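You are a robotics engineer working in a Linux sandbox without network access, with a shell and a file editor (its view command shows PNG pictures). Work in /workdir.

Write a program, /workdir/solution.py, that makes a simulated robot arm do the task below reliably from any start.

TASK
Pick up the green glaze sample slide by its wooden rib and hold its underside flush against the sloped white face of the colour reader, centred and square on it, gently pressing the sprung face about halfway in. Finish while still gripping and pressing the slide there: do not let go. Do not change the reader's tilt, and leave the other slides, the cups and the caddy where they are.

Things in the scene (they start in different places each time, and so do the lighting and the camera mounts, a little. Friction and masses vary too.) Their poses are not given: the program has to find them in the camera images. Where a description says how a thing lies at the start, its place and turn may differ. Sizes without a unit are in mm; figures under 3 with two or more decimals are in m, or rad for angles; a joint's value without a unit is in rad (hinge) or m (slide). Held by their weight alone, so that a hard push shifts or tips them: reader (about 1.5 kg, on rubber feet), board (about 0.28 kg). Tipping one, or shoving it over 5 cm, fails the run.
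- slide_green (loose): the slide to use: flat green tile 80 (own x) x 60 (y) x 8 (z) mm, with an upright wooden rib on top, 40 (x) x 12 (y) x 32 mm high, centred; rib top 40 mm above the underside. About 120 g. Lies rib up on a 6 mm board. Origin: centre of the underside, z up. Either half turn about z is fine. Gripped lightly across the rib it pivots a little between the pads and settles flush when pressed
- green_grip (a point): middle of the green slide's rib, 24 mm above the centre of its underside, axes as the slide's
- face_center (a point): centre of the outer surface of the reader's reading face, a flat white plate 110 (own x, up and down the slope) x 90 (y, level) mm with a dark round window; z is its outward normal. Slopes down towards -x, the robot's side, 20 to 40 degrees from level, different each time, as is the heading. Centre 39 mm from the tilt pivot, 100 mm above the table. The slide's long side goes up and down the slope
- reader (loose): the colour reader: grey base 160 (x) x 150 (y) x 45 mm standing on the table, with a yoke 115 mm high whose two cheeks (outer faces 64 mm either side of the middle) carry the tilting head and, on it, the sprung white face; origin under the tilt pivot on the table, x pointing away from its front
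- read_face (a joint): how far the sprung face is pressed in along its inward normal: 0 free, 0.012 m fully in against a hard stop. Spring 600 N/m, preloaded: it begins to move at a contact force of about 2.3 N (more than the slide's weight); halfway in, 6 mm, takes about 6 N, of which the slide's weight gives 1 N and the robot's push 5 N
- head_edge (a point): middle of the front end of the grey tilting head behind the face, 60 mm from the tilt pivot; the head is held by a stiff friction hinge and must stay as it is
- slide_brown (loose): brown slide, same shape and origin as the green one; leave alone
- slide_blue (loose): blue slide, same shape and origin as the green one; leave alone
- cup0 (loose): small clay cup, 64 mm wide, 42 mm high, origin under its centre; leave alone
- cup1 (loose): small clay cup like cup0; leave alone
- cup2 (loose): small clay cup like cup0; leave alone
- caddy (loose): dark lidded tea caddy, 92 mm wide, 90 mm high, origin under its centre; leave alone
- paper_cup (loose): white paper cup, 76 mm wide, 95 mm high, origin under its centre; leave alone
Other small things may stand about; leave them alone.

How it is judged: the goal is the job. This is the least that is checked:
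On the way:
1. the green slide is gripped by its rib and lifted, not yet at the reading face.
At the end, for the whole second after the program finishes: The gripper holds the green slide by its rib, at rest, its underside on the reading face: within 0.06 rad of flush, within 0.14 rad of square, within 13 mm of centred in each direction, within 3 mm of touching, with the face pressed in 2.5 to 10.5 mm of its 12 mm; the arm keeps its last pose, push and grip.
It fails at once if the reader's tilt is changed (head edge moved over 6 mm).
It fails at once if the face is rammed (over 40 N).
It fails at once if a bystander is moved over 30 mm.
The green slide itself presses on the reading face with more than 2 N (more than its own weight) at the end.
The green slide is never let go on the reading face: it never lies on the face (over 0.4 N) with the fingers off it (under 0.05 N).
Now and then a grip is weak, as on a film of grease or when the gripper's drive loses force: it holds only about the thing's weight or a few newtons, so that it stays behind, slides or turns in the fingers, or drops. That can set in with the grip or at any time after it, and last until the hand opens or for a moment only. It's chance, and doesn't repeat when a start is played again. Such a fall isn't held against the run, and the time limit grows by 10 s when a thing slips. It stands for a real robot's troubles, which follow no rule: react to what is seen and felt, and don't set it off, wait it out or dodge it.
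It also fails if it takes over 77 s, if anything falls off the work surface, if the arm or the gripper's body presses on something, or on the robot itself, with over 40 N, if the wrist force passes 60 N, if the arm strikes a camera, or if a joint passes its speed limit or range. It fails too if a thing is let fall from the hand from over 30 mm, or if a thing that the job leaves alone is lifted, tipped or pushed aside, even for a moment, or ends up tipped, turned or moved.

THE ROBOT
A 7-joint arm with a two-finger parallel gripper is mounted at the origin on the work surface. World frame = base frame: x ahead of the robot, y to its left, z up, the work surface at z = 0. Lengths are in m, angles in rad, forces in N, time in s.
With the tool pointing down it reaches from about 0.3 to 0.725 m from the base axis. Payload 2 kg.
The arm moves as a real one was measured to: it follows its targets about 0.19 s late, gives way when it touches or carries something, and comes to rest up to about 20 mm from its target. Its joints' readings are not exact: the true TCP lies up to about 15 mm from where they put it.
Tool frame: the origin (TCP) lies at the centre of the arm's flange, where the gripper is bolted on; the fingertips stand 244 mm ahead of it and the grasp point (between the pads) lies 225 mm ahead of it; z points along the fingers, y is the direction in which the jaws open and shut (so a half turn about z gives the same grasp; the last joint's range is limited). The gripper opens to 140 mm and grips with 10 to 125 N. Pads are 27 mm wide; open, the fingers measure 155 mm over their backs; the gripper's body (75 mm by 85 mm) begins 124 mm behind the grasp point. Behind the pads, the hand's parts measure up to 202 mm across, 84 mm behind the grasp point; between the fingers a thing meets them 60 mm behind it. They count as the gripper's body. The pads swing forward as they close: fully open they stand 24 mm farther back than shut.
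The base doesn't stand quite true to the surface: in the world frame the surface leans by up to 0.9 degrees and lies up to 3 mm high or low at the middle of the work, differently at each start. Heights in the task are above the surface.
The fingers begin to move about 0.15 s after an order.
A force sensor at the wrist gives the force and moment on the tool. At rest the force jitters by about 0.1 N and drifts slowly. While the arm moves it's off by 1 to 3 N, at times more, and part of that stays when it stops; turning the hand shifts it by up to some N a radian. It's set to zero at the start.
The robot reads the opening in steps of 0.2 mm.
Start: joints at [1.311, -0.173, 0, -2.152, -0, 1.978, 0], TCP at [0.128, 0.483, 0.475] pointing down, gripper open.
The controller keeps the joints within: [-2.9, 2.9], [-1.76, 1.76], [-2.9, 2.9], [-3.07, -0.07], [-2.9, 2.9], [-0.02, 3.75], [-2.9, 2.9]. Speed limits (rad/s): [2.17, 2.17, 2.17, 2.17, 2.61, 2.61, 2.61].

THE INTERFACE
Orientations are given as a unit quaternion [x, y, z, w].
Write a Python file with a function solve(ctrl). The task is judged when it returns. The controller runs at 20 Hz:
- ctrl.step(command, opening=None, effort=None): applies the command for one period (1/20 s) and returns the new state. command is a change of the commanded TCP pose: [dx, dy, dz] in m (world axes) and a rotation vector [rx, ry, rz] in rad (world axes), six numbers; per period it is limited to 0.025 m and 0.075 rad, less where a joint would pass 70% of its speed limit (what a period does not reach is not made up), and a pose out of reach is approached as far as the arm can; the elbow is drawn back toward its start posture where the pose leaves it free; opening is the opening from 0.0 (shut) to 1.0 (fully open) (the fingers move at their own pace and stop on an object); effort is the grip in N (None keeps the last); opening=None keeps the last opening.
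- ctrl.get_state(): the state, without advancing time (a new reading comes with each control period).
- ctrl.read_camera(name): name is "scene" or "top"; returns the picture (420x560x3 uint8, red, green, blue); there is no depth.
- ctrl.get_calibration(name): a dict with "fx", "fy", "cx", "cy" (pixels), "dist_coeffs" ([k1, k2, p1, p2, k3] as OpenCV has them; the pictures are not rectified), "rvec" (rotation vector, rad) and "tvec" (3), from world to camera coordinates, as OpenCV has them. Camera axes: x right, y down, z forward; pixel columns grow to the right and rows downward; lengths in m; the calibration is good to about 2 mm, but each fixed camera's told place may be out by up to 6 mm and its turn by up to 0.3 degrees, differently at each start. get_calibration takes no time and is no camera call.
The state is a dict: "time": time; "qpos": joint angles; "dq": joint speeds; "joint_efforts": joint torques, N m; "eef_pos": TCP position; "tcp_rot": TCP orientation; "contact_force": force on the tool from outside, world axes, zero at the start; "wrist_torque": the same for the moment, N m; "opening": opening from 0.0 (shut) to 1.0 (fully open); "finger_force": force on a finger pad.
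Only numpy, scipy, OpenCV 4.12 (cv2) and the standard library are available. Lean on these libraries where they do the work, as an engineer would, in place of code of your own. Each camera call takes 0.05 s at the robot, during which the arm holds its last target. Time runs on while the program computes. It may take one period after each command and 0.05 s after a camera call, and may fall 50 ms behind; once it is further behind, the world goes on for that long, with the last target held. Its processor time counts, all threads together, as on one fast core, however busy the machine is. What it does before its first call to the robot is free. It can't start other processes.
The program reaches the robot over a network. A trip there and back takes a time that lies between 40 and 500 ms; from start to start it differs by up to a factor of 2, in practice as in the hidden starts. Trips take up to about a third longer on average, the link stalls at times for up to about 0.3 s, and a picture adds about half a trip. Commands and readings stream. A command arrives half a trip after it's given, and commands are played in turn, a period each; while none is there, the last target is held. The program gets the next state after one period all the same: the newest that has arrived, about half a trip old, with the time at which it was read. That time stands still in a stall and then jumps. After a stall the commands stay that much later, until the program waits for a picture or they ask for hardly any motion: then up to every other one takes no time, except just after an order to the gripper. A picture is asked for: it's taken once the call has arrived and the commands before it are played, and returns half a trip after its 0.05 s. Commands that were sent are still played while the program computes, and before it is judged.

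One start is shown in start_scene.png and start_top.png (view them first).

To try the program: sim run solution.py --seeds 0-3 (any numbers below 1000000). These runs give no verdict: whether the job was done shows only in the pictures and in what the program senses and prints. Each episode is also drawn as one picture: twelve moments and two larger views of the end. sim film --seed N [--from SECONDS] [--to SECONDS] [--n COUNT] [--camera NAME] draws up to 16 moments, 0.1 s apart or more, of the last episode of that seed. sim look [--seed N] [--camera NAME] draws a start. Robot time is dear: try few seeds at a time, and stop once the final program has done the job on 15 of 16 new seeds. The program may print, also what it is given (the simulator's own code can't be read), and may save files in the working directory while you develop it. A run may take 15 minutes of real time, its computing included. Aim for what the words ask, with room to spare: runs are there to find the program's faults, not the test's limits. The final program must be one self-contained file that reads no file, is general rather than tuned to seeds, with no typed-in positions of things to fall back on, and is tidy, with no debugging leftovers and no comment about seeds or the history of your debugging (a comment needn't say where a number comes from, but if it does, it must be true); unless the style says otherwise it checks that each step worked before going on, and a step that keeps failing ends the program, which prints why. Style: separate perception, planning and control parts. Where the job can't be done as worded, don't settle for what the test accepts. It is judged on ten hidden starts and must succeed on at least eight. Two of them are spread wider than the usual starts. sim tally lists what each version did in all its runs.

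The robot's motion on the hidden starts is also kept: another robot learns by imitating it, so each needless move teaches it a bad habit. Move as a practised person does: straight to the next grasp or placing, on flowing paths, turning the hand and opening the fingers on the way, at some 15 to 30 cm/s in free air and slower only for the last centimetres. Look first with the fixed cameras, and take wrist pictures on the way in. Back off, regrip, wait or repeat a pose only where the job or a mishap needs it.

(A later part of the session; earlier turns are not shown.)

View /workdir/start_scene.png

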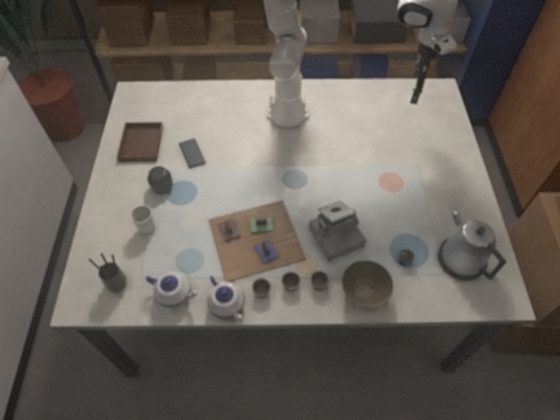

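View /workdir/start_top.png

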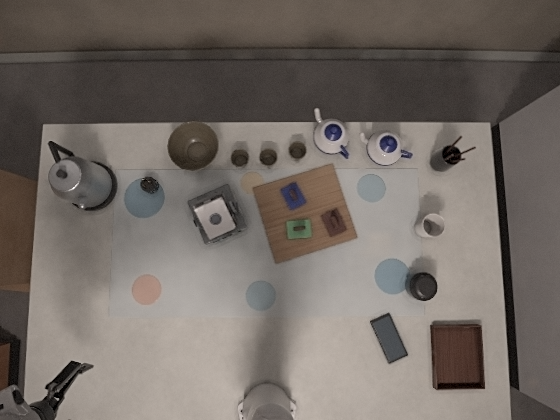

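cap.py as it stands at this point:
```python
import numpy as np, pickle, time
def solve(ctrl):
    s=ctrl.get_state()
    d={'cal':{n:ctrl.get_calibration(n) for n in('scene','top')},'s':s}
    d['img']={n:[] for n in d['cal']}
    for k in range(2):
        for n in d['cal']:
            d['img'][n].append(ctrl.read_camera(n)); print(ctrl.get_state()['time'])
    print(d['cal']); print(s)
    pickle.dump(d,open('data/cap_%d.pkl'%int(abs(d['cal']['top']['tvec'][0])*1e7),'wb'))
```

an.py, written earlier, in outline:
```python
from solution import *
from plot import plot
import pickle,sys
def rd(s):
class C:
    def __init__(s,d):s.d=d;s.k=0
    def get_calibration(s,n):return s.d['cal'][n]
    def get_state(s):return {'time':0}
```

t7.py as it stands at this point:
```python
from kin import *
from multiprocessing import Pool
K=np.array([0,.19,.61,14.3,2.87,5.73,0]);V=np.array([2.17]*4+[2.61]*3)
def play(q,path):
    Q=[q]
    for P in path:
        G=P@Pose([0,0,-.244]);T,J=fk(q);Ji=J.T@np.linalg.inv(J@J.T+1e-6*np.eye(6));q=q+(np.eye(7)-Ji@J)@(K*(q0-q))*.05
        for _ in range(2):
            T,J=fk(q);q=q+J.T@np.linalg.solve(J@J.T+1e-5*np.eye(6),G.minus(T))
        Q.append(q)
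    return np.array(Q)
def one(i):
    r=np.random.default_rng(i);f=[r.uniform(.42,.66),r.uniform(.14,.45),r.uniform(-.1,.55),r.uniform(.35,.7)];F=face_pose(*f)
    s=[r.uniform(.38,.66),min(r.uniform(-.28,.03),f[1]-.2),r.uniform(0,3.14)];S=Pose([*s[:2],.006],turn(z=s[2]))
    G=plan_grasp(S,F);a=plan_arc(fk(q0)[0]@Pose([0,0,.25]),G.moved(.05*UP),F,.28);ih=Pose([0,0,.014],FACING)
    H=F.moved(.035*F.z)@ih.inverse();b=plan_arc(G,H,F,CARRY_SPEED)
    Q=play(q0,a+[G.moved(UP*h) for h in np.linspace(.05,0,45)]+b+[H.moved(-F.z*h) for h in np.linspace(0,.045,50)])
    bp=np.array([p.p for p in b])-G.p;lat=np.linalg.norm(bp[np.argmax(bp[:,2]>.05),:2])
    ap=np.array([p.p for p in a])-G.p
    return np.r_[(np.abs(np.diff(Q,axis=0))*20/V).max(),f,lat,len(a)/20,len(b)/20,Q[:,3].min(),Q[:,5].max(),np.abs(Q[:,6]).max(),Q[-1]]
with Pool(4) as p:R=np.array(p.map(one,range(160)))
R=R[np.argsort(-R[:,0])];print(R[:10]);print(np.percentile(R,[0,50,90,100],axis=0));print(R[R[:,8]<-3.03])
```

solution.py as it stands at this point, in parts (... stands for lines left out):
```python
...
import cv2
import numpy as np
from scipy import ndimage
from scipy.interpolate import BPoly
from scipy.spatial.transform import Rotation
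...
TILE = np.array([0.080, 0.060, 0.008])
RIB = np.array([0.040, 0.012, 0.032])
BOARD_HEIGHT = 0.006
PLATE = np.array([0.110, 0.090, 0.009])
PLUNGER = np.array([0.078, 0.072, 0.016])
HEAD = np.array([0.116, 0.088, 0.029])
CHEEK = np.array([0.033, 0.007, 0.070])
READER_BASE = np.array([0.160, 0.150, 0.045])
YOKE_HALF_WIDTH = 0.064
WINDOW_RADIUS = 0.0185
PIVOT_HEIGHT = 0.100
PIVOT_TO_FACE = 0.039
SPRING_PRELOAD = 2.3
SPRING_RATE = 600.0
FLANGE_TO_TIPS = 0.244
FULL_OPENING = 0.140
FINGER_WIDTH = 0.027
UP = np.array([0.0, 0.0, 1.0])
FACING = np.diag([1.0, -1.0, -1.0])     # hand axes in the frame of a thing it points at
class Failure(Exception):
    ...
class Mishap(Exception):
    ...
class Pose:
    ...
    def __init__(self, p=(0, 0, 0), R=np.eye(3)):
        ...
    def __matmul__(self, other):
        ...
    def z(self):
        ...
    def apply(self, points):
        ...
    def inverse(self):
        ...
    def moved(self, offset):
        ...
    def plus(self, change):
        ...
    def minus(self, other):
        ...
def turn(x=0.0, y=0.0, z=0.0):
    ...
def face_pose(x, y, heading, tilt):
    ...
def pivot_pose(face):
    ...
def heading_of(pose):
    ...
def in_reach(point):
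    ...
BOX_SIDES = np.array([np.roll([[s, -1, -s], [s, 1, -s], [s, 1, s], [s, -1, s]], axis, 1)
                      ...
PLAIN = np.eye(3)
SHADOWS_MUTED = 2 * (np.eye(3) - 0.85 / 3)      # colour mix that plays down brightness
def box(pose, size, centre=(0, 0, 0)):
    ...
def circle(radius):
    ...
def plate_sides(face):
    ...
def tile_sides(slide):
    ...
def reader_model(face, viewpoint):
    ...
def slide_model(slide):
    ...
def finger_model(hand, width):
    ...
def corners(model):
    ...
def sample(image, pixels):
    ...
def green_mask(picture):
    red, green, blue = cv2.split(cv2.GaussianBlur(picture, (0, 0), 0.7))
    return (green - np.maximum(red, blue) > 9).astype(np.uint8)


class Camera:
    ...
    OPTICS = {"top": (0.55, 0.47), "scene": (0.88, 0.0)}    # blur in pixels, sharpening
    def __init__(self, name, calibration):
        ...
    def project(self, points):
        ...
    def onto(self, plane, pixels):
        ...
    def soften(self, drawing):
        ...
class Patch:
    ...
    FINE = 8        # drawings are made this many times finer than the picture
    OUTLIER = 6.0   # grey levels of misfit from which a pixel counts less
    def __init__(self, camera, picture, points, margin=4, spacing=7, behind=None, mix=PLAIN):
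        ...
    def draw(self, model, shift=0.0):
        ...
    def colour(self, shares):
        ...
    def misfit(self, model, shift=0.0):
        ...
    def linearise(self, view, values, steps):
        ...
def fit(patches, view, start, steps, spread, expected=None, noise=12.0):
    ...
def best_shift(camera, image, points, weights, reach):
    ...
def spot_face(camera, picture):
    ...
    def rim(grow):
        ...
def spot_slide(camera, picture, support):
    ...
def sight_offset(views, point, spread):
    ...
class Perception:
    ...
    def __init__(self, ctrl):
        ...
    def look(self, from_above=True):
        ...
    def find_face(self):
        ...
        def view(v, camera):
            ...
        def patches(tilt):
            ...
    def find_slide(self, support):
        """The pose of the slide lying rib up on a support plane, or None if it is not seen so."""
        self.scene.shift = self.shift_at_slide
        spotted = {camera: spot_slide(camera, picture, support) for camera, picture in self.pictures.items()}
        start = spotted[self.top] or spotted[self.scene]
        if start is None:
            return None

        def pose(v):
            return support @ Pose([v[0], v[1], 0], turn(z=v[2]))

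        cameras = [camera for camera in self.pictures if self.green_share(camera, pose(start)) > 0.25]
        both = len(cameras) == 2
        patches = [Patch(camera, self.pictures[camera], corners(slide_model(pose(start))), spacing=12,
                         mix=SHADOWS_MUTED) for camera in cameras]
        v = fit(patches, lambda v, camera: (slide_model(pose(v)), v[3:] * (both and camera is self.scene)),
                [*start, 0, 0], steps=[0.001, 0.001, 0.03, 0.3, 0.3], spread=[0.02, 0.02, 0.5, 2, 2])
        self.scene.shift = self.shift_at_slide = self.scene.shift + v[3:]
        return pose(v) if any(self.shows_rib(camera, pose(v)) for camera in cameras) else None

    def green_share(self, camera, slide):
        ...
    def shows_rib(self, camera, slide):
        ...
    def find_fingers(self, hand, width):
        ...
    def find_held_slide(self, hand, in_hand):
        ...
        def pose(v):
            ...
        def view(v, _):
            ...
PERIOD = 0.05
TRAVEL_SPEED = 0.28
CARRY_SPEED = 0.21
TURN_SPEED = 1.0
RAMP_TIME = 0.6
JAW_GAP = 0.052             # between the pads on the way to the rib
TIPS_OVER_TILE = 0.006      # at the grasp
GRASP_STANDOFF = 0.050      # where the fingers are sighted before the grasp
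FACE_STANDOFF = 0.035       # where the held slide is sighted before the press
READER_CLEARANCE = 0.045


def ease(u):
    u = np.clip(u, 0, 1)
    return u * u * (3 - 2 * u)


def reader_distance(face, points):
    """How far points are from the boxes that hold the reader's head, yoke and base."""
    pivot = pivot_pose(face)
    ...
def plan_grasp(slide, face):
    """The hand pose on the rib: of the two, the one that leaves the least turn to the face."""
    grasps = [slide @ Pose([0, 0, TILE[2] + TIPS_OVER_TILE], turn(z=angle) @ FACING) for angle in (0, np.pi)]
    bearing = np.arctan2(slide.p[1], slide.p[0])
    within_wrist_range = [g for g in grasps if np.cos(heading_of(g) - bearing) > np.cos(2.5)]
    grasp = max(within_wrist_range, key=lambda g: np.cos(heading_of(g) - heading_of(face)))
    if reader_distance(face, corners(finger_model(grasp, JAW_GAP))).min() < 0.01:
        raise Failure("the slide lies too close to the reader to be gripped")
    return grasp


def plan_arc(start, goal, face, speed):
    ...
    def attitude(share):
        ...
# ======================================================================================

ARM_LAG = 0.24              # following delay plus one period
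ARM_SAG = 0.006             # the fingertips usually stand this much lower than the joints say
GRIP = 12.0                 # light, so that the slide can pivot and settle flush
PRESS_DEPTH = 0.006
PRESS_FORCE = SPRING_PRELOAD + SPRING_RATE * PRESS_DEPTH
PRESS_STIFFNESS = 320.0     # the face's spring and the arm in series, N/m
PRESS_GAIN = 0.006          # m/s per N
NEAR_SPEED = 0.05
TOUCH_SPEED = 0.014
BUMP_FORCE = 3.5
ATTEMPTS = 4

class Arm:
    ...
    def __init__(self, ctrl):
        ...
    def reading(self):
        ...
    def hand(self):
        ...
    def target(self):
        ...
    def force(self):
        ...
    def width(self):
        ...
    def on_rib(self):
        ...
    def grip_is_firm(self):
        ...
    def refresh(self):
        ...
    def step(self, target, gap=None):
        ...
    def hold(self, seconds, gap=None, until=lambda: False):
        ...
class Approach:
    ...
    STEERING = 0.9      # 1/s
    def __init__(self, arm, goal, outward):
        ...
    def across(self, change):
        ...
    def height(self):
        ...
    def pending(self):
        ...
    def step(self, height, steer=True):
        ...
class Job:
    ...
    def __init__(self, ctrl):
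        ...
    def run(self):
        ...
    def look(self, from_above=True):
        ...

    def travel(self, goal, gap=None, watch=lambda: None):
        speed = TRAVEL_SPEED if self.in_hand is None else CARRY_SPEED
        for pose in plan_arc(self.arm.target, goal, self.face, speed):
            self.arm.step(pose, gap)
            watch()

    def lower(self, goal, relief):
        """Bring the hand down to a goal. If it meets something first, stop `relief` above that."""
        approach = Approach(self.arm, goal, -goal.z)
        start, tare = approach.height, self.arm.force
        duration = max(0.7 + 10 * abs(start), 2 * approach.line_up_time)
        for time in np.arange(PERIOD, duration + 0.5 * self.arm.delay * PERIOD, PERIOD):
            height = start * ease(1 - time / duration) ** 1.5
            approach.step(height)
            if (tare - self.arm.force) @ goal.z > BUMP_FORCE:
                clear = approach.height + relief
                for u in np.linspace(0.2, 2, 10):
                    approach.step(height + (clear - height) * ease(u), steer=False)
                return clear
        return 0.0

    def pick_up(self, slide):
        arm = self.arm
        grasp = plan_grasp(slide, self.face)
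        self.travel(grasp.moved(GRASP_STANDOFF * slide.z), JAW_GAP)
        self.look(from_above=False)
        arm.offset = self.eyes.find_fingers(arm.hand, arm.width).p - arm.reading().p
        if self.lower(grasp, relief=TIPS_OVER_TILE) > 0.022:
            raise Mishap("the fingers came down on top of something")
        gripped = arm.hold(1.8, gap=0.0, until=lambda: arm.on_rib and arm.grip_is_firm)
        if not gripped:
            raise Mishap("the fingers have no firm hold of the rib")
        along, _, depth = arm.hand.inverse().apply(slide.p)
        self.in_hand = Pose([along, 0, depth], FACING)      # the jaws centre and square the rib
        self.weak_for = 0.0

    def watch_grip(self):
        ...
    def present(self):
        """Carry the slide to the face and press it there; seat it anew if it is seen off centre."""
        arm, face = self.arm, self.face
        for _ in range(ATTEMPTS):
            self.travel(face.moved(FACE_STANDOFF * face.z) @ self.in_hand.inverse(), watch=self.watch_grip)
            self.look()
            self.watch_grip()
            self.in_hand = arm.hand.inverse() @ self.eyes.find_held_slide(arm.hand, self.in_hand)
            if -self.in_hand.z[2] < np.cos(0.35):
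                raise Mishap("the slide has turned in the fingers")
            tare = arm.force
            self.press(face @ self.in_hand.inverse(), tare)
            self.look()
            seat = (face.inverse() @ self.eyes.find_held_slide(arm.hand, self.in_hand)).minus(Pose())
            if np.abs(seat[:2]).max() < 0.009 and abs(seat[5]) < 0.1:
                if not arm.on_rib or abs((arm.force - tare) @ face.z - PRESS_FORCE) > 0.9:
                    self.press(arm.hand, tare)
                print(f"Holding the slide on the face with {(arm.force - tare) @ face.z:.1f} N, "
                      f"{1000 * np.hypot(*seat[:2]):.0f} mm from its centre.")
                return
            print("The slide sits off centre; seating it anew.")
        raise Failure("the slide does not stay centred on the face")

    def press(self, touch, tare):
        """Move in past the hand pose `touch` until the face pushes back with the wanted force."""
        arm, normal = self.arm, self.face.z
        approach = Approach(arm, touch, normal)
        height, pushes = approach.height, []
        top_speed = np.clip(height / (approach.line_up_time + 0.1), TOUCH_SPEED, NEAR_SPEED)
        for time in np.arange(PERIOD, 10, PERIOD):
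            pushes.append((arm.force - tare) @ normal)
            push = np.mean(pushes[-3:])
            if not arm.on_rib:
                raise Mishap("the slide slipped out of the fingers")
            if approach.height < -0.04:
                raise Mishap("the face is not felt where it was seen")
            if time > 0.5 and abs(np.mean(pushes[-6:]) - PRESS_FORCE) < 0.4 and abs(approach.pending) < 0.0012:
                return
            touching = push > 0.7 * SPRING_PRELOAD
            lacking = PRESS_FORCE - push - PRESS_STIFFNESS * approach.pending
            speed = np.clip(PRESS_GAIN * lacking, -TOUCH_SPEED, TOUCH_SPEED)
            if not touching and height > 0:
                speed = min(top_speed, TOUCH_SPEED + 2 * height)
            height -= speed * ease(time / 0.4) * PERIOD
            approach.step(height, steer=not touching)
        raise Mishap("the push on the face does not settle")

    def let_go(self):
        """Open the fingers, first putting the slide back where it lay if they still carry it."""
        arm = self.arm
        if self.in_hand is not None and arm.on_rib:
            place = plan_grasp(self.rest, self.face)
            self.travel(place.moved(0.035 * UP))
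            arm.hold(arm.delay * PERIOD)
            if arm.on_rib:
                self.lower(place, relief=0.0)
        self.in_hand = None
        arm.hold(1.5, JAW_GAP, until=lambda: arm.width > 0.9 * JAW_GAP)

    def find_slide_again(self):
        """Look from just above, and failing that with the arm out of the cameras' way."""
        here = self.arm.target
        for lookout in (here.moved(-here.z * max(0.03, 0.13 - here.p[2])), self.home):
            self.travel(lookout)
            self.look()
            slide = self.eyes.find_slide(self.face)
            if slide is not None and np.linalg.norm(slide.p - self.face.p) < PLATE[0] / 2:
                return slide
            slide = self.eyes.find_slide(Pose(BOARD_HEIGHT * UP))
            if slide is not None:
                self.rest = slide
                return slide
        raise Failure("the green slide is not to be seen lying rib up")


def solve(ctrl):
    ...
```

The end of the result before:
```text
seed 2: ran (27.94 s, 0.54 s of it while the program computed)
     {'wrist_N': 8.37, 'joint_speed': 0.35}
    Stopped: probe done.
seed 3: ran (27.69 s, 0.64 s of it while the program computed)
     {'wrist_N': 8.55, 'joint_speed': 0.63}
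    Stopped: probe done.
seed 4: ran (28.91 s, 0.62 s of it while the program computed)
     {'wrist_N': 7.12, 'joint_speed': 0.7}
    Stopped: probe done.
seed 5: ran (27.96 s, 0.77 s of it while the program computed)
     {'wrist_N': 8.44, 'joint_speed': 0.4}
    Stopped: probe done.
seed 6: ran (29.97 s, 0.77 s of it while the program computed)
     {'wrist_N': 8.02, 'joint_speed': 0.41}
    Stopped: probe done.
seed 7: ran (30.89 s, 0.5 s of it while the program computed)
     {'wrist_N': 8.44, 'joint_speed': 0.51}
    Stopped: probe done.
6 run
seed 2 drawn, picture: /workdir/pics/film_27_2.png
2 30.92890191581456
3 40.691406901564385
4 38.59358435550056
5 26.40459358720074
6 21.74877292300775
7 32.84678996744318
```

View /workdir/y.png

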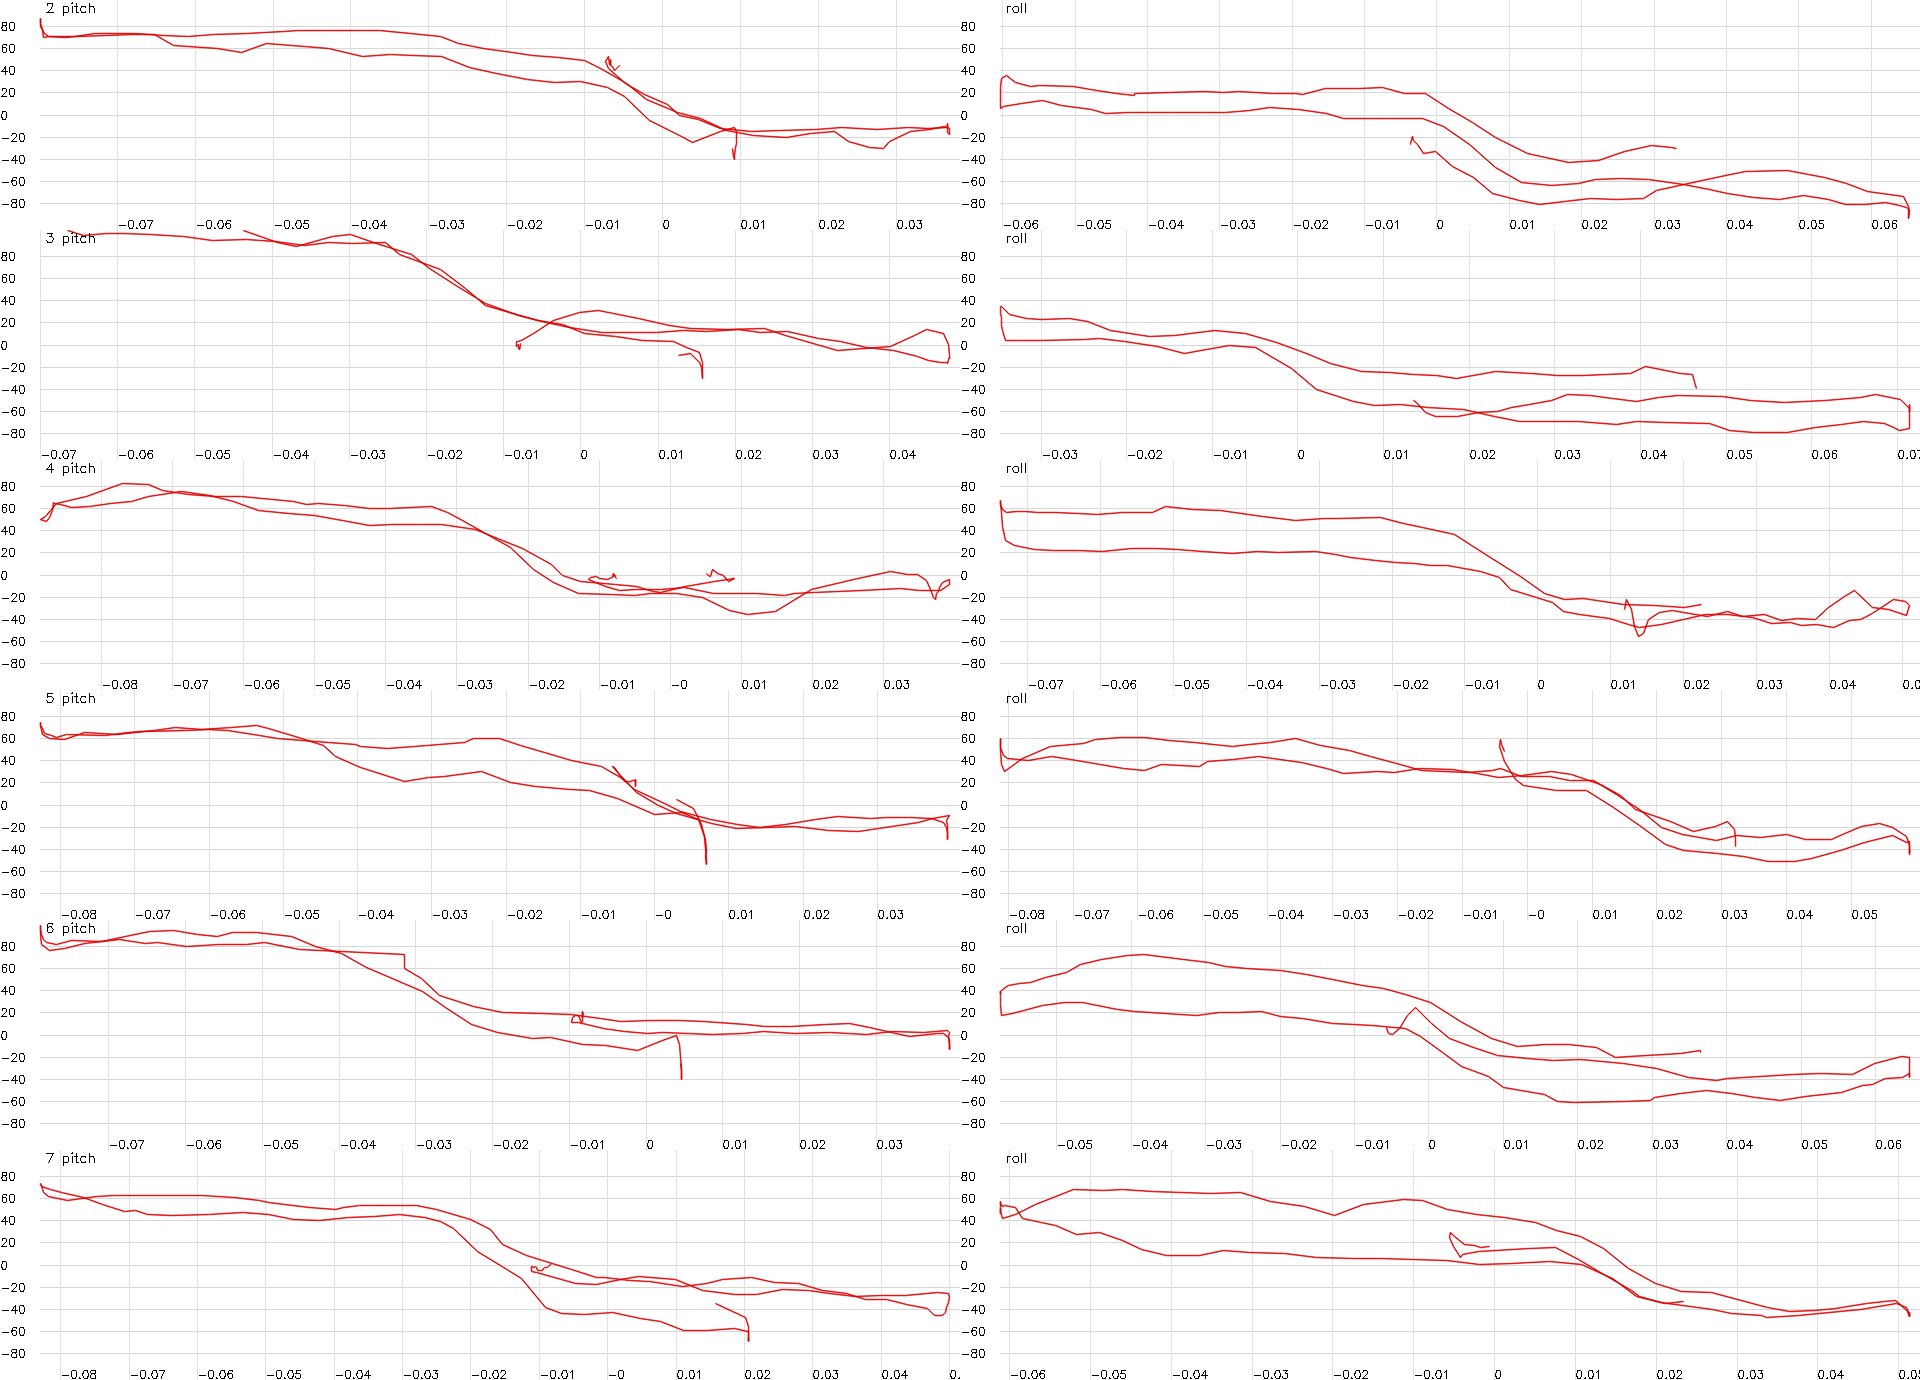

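```bash
cd /workdir; export OPENBLAS_NUM_THREADS=1; sed -i 's/range(2)/range(1)/; /print(d/d; s/; print(ctrl.*//' cap.py; sim run cap.py --seeds 100-129 | tail -1
cat > t9.py <<'E'
from an import *
import glob
class K:
    def __init__(s,d):s.d=d
    def get_calibration(s,n):return s.d['cal'][n]
    def get_state(s):return {'time':0}
    def read_camera(s,n):return s.d['img'][n][0]
tiles=[]
for k,f in enumerate(['data/s4.pkl','data/s7.pkl']+sorted(glob.glob('data/cap_*'))):
    P=Perception(K(pickle.load(open(f,'rb'))))
    try: F=P.find_face();S=P.find_slide(Pose(.006*UP));S.p
    except Exception as e: print(f,repr(e));tiles.append(np.zeros((160,480,3),np.uint8));continue
    print(k,F.p[:2]*1e3,np.degrees([heading_of(F),np.arccos(F.z[2])]),S.p[:2]*1e3,P.shift_at_face,P.shift_at_slide-P.shift_at_face,[round(float(P.green_share(c,S)),2) for c in P.pictures],spot_slide(P.scene,P.pictures[P.scene],Pose(.006*UP)) is not None,[bool(P.shows_rib(c,S)) for c in P.pictures])
    row=[]
    for c,poly,sh in((P.top,plate_sides(F)[-1],0),(P.scene,plate_sides(F)[-1],P.shift_at_face),(P.scene,tile_sides(S)[-1],P.shift_at_slide)):
        c.shift=sh;px=c.project(poly);u,v=px.mean(0).astype(int)-20;im=cv2.resize(P.pictures[c][v:v+40,u:u+40,::-1].astype(np.uint8),None,fx=4,fy=4,interpolation=cv2.INTER_CUBIC)
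        for p in np.vstack([px,px.mean(0)]):cv2.circle(im,((p-[u,v]+.5)*4).astype(int).tolist(),1,(0,0,255),-1)
        row.append(im)
    cv2.putText(row[0],str(k),(2,14),0,.5,(0,255,255));tiles.append(np.hstack(row))
cv2.imwrite('z.png',np.vstack([np.hstack(tiles[i:i+4]) for i in range(0,32,4)]))
for f in('r4','rock4'):
    d=pickle.load(open(f'data/{f}.pkl','rb'));P=Perception(C(d));F=P.find_face();print(P.shift_at_face,[(round(s[2]['time'],2),F.inverse().apply(rd(s[2]).p)*1e3) for s in d['shots'][3:]],[s[2]['qpos'] for s in d['shots'][4::2]])
E
python3 t9.py
```

View /workdir/z.png

```text
30 run
0 [ 568.7  304.6] [ 24.   38.6] [602. -90.] [ 0.6 -1.6] [-0.3  0.7] [0.75, 0.26] False [True, True]
1 [ 499.2  430.9] [  5.7  32.8] [ 614.3 -116.6] [ 1.6 -1.8] [-0.1  0.5] [0.74, 0.59] True [True, True]
2 [ 494.   392.6] [ 33.5  38.9] [659.  -11.2] [-2.5 -1.3] [ 0.8  0.9] [0.79, 0.79] True [True, True]
3 [ 419.4  194.3] [ 13.1  32.4] [ 519.6 -339.1] [-1.8  1.6] [ 0.   0.3] [0.81, 0.89] True [True, True]
4 [ 567.4  223.6] [ 18.3  22. ] [ 486.6 -263.5] [-3. -2.] [ 0.1  0.8] [0.79, 0.62] True [True, True]
5 [ 466.5  284.9] [ 29.5  24. ] [ 563.8 -329.4] [-1.1 -2.7] [ 0.8  1.4] [0.77, 0.75] True [True, True]
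6 [ 353.1  400.6] [  7.3  25.3] [678.7 -51.8] [-2.4  1.8] [ 0.7 -0.2] [0.74, 0.74] True [True, True]
7 [ 609.1  244.3] [ 32.1  26.4] [ 614.1 -170.3] [ 2.9 -2.7] [ 0.  1.] [0.83, 0.73] True [True, True]
8 [ 482.5  283.2] [  1.1  27.6] [ 505.9 -202.1] [ 0.4 -1.5] [-0.5  1.2] [0.75, 0.83] True [True, True]
9 [ 500.4  314.5] [ 20.   27.3] [ 692.3 -109.8] [ 1.3  2.6] [-0.   0.1] [0.6, 0.7] True [True, True]
10 [ 515.7  379.3] [ 30.9  24. ] [ 513.6 -324.2] [-1.8 -2.7] [ 0.6  2.1] [0.7, 0.64] True [True, True]
11 [ 618.2  195.7] [ 22.5  25. ] [627.8 -24.9] [-1.2 -0.1] [-0.   0.6] [0.62, 0.7] True [True, True]
12 [ 546.7  387.6] [ 28.4  38. ] [ 524.3   16.2] [ 1.2  5.3] [-0.  -0.2] [0.81, 0.7] True [True, True]
13 [ 527.6  262.7] [ 25.3  32.9] [ 659.1 -105.2] [-3.5 -4.8] [ 0.   0.8] [0.81, 0.73] True [True, True]
14 [ 454.1  210.4] [  7.9  28.9] [647.4 -87.8] [-2.8  2.3] [-0.2 -0. ] [0.78, 0.67] True [True, True]
15 [ 496.9  343.2] [ 17.7  29.4] [ 666.3 -198.9] [ 0.4  1.3] [-0.5 -0.5] [0.79, 0.72] True [True, True]
16 [ 474.9  227.4] [  0.8  38.1] [ 431.1 -137.5] [-4.5  1.1] [-0.3  0. ] [0.81, 0.64] True [True, True]
17 [ 517.8  247.1] [ 12.1  39.6] [ 467.6 -141.5] [ 4.1  0.9] [-0.7 -1.1] [0.8, 0.85] True [True, True]
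18 [ 493.   368.6] [  5.2  32.2] [ 559.3 -133.9] [-1.3 -2.5] [ 0.7  1.1] [0.56, 0.89] True [True, True]
19 [ 520.8  170.2] [ 29.3  30.6] [ 499.9 -213.3] [ 2.3 -0.4] [-0.4  0. ] [0.83, 0.7] True [True, True]
20 [ 448.6  206.1] [ 23.2  27.1] [ 512.4 -132. ] [ 3.3  0.7] [ 0.1  0.4] [0.74, 0.69] True [True, True]
21 [ 495.5  155.4] [  5.8  30.3] [ 443.4 -230.5] [-0.6 -1.7] [ 0.3 -0.1] [0.77, 0.68] True [True, True]
22 [ 547.6  275.3] [ 11.2  26.7] [427.  -13.1] [-3.1  1.6] [ 0.3 -0.5] [0.8, 0.63] True [True, True]
23 [ 513.6  296.6] [  4.8  24. ] [ 445.9 -225.7] [ 1.4  1.7] [-0.6 -1.1] [0.79, 0.73] True [True, True]
24 [ 424.4  285.8] [ 33.7  38.7] [ 554.9 -193.6] [ 2.   0.5] [ 0.3  0.1] [0.86, 0.81] True [True, True]
25 [ 586.9  245.9] [ 20.6  23.8] [ 474.5 -317.8] [ 0.9 -2.9] [ 0.   0.9] [0.79, 0.7] True [True, True]
26 [ 434.7  289. ] [ 34.2  39.7] [505.5 -63.4] [ 3.6  0.4] [-0.6 -0.2] [0.81, 0.81] True [True, True]
27 [ 525.2  195.8] [ 29.3  30.7] [436.4 -90.7] [ 4.6  0.4] [-0.8 -0.5] [0.79, 0.7] True [True, True]
28 [ 403.7  235.5] [  3.8  33.3] [ 460.8 -117.7] [-1.1 -1.9] [ 0.1 -0. ] [0.67, 0.63] True [True, True]
29 [ 554.8  358. ] [ 19.3  25.4] [ 502.5 -165.8] [-0.3  2.1] [-0.5  0. ] [0.73, 0.74] True [True, True]
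30 [ 436.5  313.4] [  9.2  38.9] [ 425.4 -263.9] [ 1.7  1.6] [-0.7 -0.4] [0.83, 0.86] True [True, True]
31 [ 551.4  332.4] [ 18.9  23.2] [ 568.7 -214.2] [ 5.2  1.4] [-0.5 -1. ] [0.8, 0.73] True [True, True]
[ 0.7 -1.6] [(12.11, array([ -3.9, -11.2,  52.6])), (12.72, array([ -3.7, -11.1,  52.6])), (16.54, array([ 16.5,   0.7,   4.7])), (17.15, array([ 16.5,   0.7,   4.7]))] [array([ 0.1, -0.2,  0.3, -2.7, -0. ,  3.2,  0.1]), array([-1.8, -0.1,  2.2, -2.5, -0.2,  3.3,  0.3])]
[ 0.7 -1.6] [(12.1, array([ -3.5, -11.1,  53. ])), (12.71, array([ -3.3, -11.1,  53.1]))] [array([ 0.1, -0.2,  0.3, -2.7, -0. ,  3.2,  0.1])]
```

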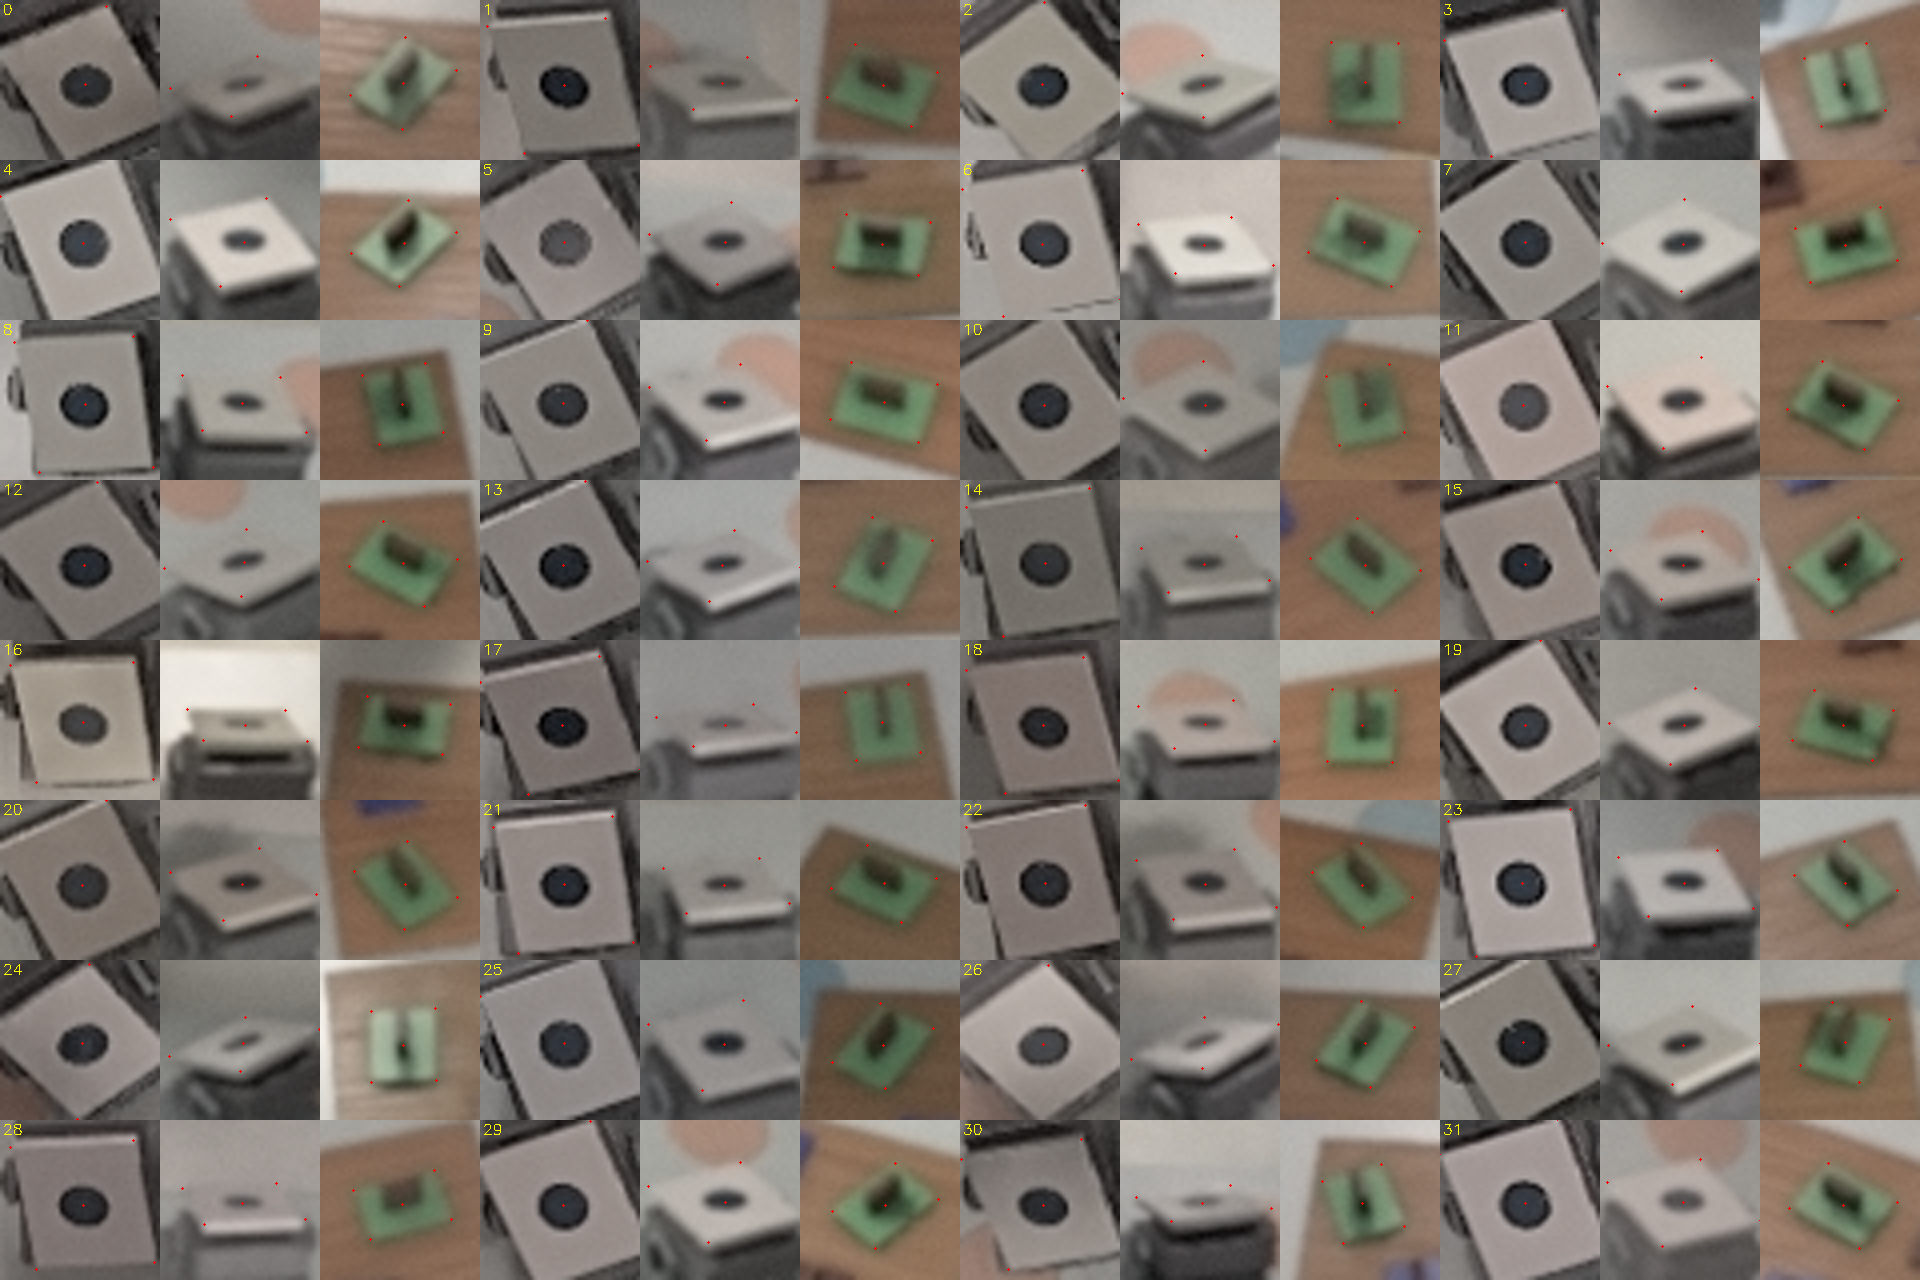

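```bash
cd /workdir; export OPENBLAS_NUM_THREADS=1; python3 - <<'E'
s=open('solution.py').read()
def rep(a,b):
    global s
    assert s.count(a)==1,(a,s.count(a));s=s.replace(a,b)
rep("    return (green - np.maximum(red, blue) > 9).astype(np.uint8)","    return np.uint8((green - np.maximum(red, blue) > 4) & (green - (red + blue) / 2 > 11))")
rep("pose(start)) > 0.25","pose(start)) > 0.2")
rep('''    """The hand pose on the rib: of the two, the one that leaves the least turn to the face."""''','''    """The hand pose on the rib: of the two half turns, the one that leaves the least turn to the face.

    For a steep face the hand leans along the rib, so that it need not tilt so far at the reader,
    where the wrist would straighten out and the elbow fold up.
    """''')
rep("    if reader_distance(face, corners(",'''    spare_reach = FLANGE_REACH - np.hypot(*slide.p[:2])
    outward = max(np.cos(heading_of(grasp) - bearing), 0.2)
    lean = min(np.arccos(face.z[2]) - EASY_TILT, spare_reach / (outward * FLANGE_TO_TIPS))
    lean = np.clip(lean, 0, MAX_LEAN)
    grasp = grasp @ Pose([0, 0, -lean * FINGER_WIDTH / 2], turn(y=-lean))
    if reader_distance(face, corners(''')
rep("READER_CLEARANCE = 0.045\n","READER_CLEARANCE = 0.045\nFLANGE_REACH = 0.70\nEASY_TILT = np.radians(28)  # of the hand at the reader\nMAX_LEAN = np.radians(12)   # of the hand on the rib\n")
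rep('''        along, _, depth = arm.hand.inverse().apply(slide.p)
        self.in_hand = Pose([along, 0, depth], FACING)      # the jaws centre and square the rib
''','''        held = arm.hand.inverse() @ slide
        lean = np.arctan2(-held.z[0], -held.z[2])
        self.in_hand = Pose(held.p * [1, 0, 1], turn(y=lean) @ FACING)  # the jaws centre and square the rib
''')
rep('''            self.in_hand = arm.hand.inverse() @ self.eyes.find_held_slide(arm.hand, self.in_hand)
            if -self.in_hand.z[2] < np.cos(0.35):
                raise Mishap("the slide has turned in the fingers")
''','''            held = arm.hand.inverse() @ self.eyes.find_held_slide(arm.hand, self.in_hand)
            if held.z @ self.in_hand.z < np.cos(0.25):
                raise Mishap("the slide has turned in the fingers")
            self.in_hand = held
''')
rep("def lower(self, goal, relief):","def lower(self, goal, up, relief):")
rep("Approach(self.arm, goal, -goal.z)","Approach(self.arm, goal, up)")
rep("(tare - self.arm.force) @ goal.z","(self.arm.force - tare) @ up")
rep("self.lower(grasp, relief","self.lower(grasp, slide.z, relief")
rep("self.lower(place, relief","self.lower(place, UP, relief")
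rep("PRESS_STIFFNESS = 320.0","PRESS_STIFFNESS = 400.0")
rep("abs(approach.pending) < 0.0012","abs(approach.pending) < 0.001")
rep('''        """Look from just above, and failing that with the arm out of the cameras' way."""''','''        """Look with the hand raised, and failing that with the arm out of the cameras' way."""''')
open('solution.py','w').write(s)
s=open('t7.py').read()
rep("f=[r.uniform(.42,.66),r.uniform(.14,.45),r.uniform(-.1,.55),r.uniform(.35,.7)]","rr,bb=r.uniform(.43,.69),r.uniform(.25,.87);f=[rr*np.cos(bb),rr*np.sin(bb),r.uniform(-.05,.65),r.uniform(.45,.7)]")
rep("ih=Pose([0,0,.014],FACING)","h=G.inverse()@S;ih=Pose(h.p,turn(y=np.arctan2(-h.z[0],-h.z[2]))@FACING)")
rep("K=np","import solution;solution.MAX_LEAN=float(sys.argv[1])\nK=np")
rep("print(R[:10]);","print(R[:5],'swings',(R[:,13]>1).mean());")
open('t7.py','w').write(s)
E
python3 t7.py 0; python3 t7.py .21; python3 t9.py | head -32 | awk '{print $(NF-4),$(NF-3),$(NF-2),$(NF-1),$NF}' | tr '\n' ' '
```

```text
[[ 1.4   0.57  0.29  0.44  0.67  0.01  3.7   2.8  -2.72  3.28  0.54 -1.88 -0.05  2.35 -2.58 -0.1   3.28  0.14]
 [ 0.92  0.48  0.47  0.    0.52  0.02  3.35  4.   -2.76  2.64  1.55  0.74  0.2   0.18 -2.09 -0.77  2.47  1.49]
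 [ 0.84  0.56  0.37  0.03  0.66  0.01  2.95  2.65 -2.66  2.9   1.65  0.29  0.14  0.4  -2.25 -1.18  2.67  1.65]
 [ 0.62  0.51  0.46  0.37  0.6   0.01  3.15  3.   -2.53  2.89  1.22  0.55  0.13  0.19 -2.27 -0.94  2.85  1.22]
 [ 0.61  0.51  0.45  0.04  0.66  0.02  3.7   4.   -2.65  2.88  2.03 -0.99 -0.57  1.85 -2.27  0.04  2.85  0.94]] swings 0.1875
[[ 0.21  0.29  0.12 -0.05  0.45  0.    2.8   2.15 -3.28  2.52  0.19 -1.88 -1.33 -0.94 -3.19 -1.36  2.38 -1.44]
 [ 0.37  0.47  0.31  0.27  0.57  0.01  3.55  3.1  -2.81  2.9   1.16  0.24 -0.16  0.31 -2.6  -0.32  2.89  0.65]
 [ 0.49  0.6   0.44  0.53  0.68  0.02  4.    3.95 -2.55  3.19  1.92  0.62  0.11  1.3  -2.27  0.89  3.19  1.47]
 [ 1.4   0.66  0.5   0.64  0.7   0.02  4.75  4.6  -2.4   3.37  2.43  1.34  0.2   2.35 -2.09  1.85  3.37  1.88]]
[[ 0.57  0.41  0.14  0.4   0.69  0.01  3.6   2.7  -3.28  2.88  1.21 -0.38 -1.07  1.05 -3.09  1.76  2.45 -1.21]
 [ 0.52  0.42  0.27  0.48  0.61  0.02  3.7   3.4  -3.04  2.66  2.27 -0.43 -1.1   1.28 -2.84  1.65  2.39 -0.89]
 [ 0.49  0.41  0.18  0.11  0.63  0.01  3.65  3.   -3.12  2.61  2.07 -0.37 -1.31  1.35 -2.97  1.56  2.38 -0.43]
 [ 0.49  0.45  0.26  0.6   0.69  0.02  3.7   3.4  -3.03  2.77  2.09 -0.56 -0.98  1.27 -2.82  1.85  2.4  -1.29]
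 [ 0.49  0.42  0.18  0.23  0.69  0.    2.9   2.2  -3.22  3.3   0.53  0.15 -0.56  0.44 -3.16  0.05  3.3   0.32]
 [ 0.49  0.34  0.32  0.47  0.67  0.01  3.5   3.35 -3.11  2.64  1.98 -0.08 -1.33  1.4  -2.94  1.68  2.39 -0.52]
 [ 0.48  0.37  0.24  0.31  0.52  0.02  3.7   3.35 -3.08  2.52  1.88 -0.23 -1.12  1.16 -2.92  1.32  2.41 -0.48]
 [ 0.46  0.41  0.17  0.16  0.68  0.01  3.2   2.5  -3.24  3.22  0.48  0.13 -0.65  0.43 -3.19 -0.08  3.22  0.48]
 [ 0.44  0.42  0.15  0.05  0.6   0.    3.4   3.   -3.09  2.77  1.71 -0.4  -1.13  1.25 -2.96  1.44  2.51 -0.43]
 [ 0.43  0.29  0.32 -0.    0.69  0.01  3.6   3.85 -3.18  2.67  1.56  0.44 -0.66  0.84 -2.92 -0.38  2.67  1.56]
 [ 0.43  0.33  0.34  0.62  0.69  0.02  3.3   3.15 -3.17  2.9   1.19 -0.08 -1.27  1.37 -2.95  1.79  2.4  -0.75]
 [ 0.42  0.33  0.28  0.18  0.68  0.01  3.4   2.75 -3.2   2.85  1.56  0.62 -0.65  0.25 -3.05 -0.98  2.83  1.56]
 [ 0.42  0.46  0.16  0.41  0.62  0.01  3.6   2.6  -3.08  3.19  0.59  0.46 -0.44  0.02 -3.    0.64  3.19 -0.59]
 [ 0.39  0.46  0.12  0.1   0.54  0.01  3.45  2.6  -3.05  3.01  0.49  0.   -0.54  0.42 -2.99  0.34  3.01 -0.  ]
 [ 0.39  0.38  0.23  0.27  0.57  0.01  3.5   3.   -3.09  2.88  0.9   0.11 -0.76  0.85 -3.03  0.89  2.88 -0.15]
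 [ 0.38  0.37  0.31  0.43  0.62  0.02  3.8   3.65 -3.07  2.73  1.09 -0.25 -1.24  1.35 -2.87  1.61  2.38 -0.59]
 [ 0.38  0.5   0.14 -0.01  0.7   0.01  3.75  2.8  -3.05  3.3   0.65 -0.41 -0.45  0.81 -2.98 -0.17  3.3   0.65]
 [ 0.38  0.42  0.17  0.51  0.6   0.01  3.25  2.45 -3.11  2.7   1.82 -0.43 -0.98  1.02 -2.97  1.56  2.41 -1.17]
 [ 0.36  0.44  0.16  0.3   0.61  0.01  3.9   3.1  -3.11  3.14  0.48  0.23 -0.5   0.39 -3.03  0.81  3.14 -0.48]
 [ 0.33  0.29  0.32  0.5   0.53  0.01  3.4   3.25 -3.08  2.88  0.51  0.65 -0.71  0.38 -3.08 -0.01  2.88  0.51]]
[[ 0.58  0.56  0.37  0.03  0.66  0.01  2.95  2.75 -2.44  2.64  1.17  0.62  0.15  0.05 -2.18 -0.65  2.64  1.17]
 [ 0.52  0.51  0.45  0.04  0.66  0.03  3.7   4.   -2.45  2.59  1.81  0.8   0.19  0.04 -2.11 -0.66  2.55  1.31]
 [ 0.51  0.47  0.46  0.52  0.52  0.01  2.8   3.   -2.72  2.84  1.77  0.53  0.06  0.27 -2.34 -0.49  2.84  0.71]
 [ 0.5   0.6   0.27  0.25  0.61  0.02  3.4   3.05 -2.54  2.89  1.91  0.25  0.05  0.17 -2.37 -0.36  2.89  0.49]
 [ 0.47  0.4   0.47 -0.05  0.5   0.02  3.3   3.8  -2.64  2.53  1.6   0.72  0.11  0.33 -2.18 -0.72  2.39  1.6 ]] swings 0.025
[[ 0.22  0.29  0.12 -0.05  0.45  0.    2.8   2.15 -3.09  2.48  0.16 -0.3  -1.04 -0.04 -3.03 -0.73  2.39 -0.94]
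 [ 0.35  0.47  0.31  0.27  0.57  0.01  3.55  3.1  -2.72  2.84  1.    0.35 -0.13  0.24 -2.55 -0.36  2.84  0.63]
 [ 0.45  0.6   0.44  0.53  0.68  0.02  4.    3.95 -2.5   2.94  1.76  0.61  0.11  0.6  -2.26  0.57  2.94  1.27]
 [ 0.58  0.66  0.5   0.64  0.7   0.03  4.75  4.6  -2.4   3.13  2.37  0.93  0.21  1.11 -2.07  1.22  3.13  1.6 ]]
[[ 0.46  0.37  0.24  0.31  0.52  0.02  3.7   3.35 -3.05  2.53  1.83 -0.22 -1.04  1.11 -2.91  1.22  2.44 -0.44]
 [ 0.46  0.41  0.14  0.4   0.69  0.01  3.6   2.7  -3.09  2.82  0.79  0.12 -0.67  0.32 -3.03  0.65  2.82 -0.56]
 [ 0.42  0.41  0.17  0.16  0.68  0.01  3.3   2.55 -3.05  2.88  0.3   0.22 -0.62  0.28 -3.02  0.04  2.88  0.3 ]
 [ 0.33  0.29  0.32  0.5   0.53  0.01  3.4   3.25 -3.04  2.82  0.41  0.61 -0.7   0.43 -3.03  0.13  2.82  0.39]]
[0.86, 0.56] True [True, True] [0.81, 0.67] True [True, True] [0.85, 0.94] True [True, True] [0.89, 0.99] True [True, False] [0.85, 0.73] True [True, True] [0.84, 0.8] True [True, True] [0.83, 0.84] True [True, True] [0.88, 0.8] True [True, True] [0.83, 0.95] True [True, False] [0.8, 0.79] True [True, True] [0.83, 0.85] True [True, True] [0.81, 0.77] True [True, True] [0.85, 0.79] True [True, True] [0.86, 0.85] True [True, True] [0.84, 0.74] True [True, True] [0.86, 0.81] True [True, True] [0.88, 0.78] True [True, True] [0.89, 0.98] True [True, False] [0.77, 0.98] True [True, False] [0.91, 0.8] True [True, True] [0.85, 0.81] True [True, True] [0.86, 0.78] True [True, True] [0.85, 0.73] True [True, True] [0.9, 0.84] True [True, True] [0.9, 0.93] True [True, True] [0.81, 0.74] True [True, True] [0.88, 0.93] True [True, True] [0.85, 0.84] True [True, True] [0.79, 0.7] True [True, True] [0.84, 0.79] True [True, True] [0.89, 0.98] True [True, False] [0.86, 0.77] True [True, True]
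```

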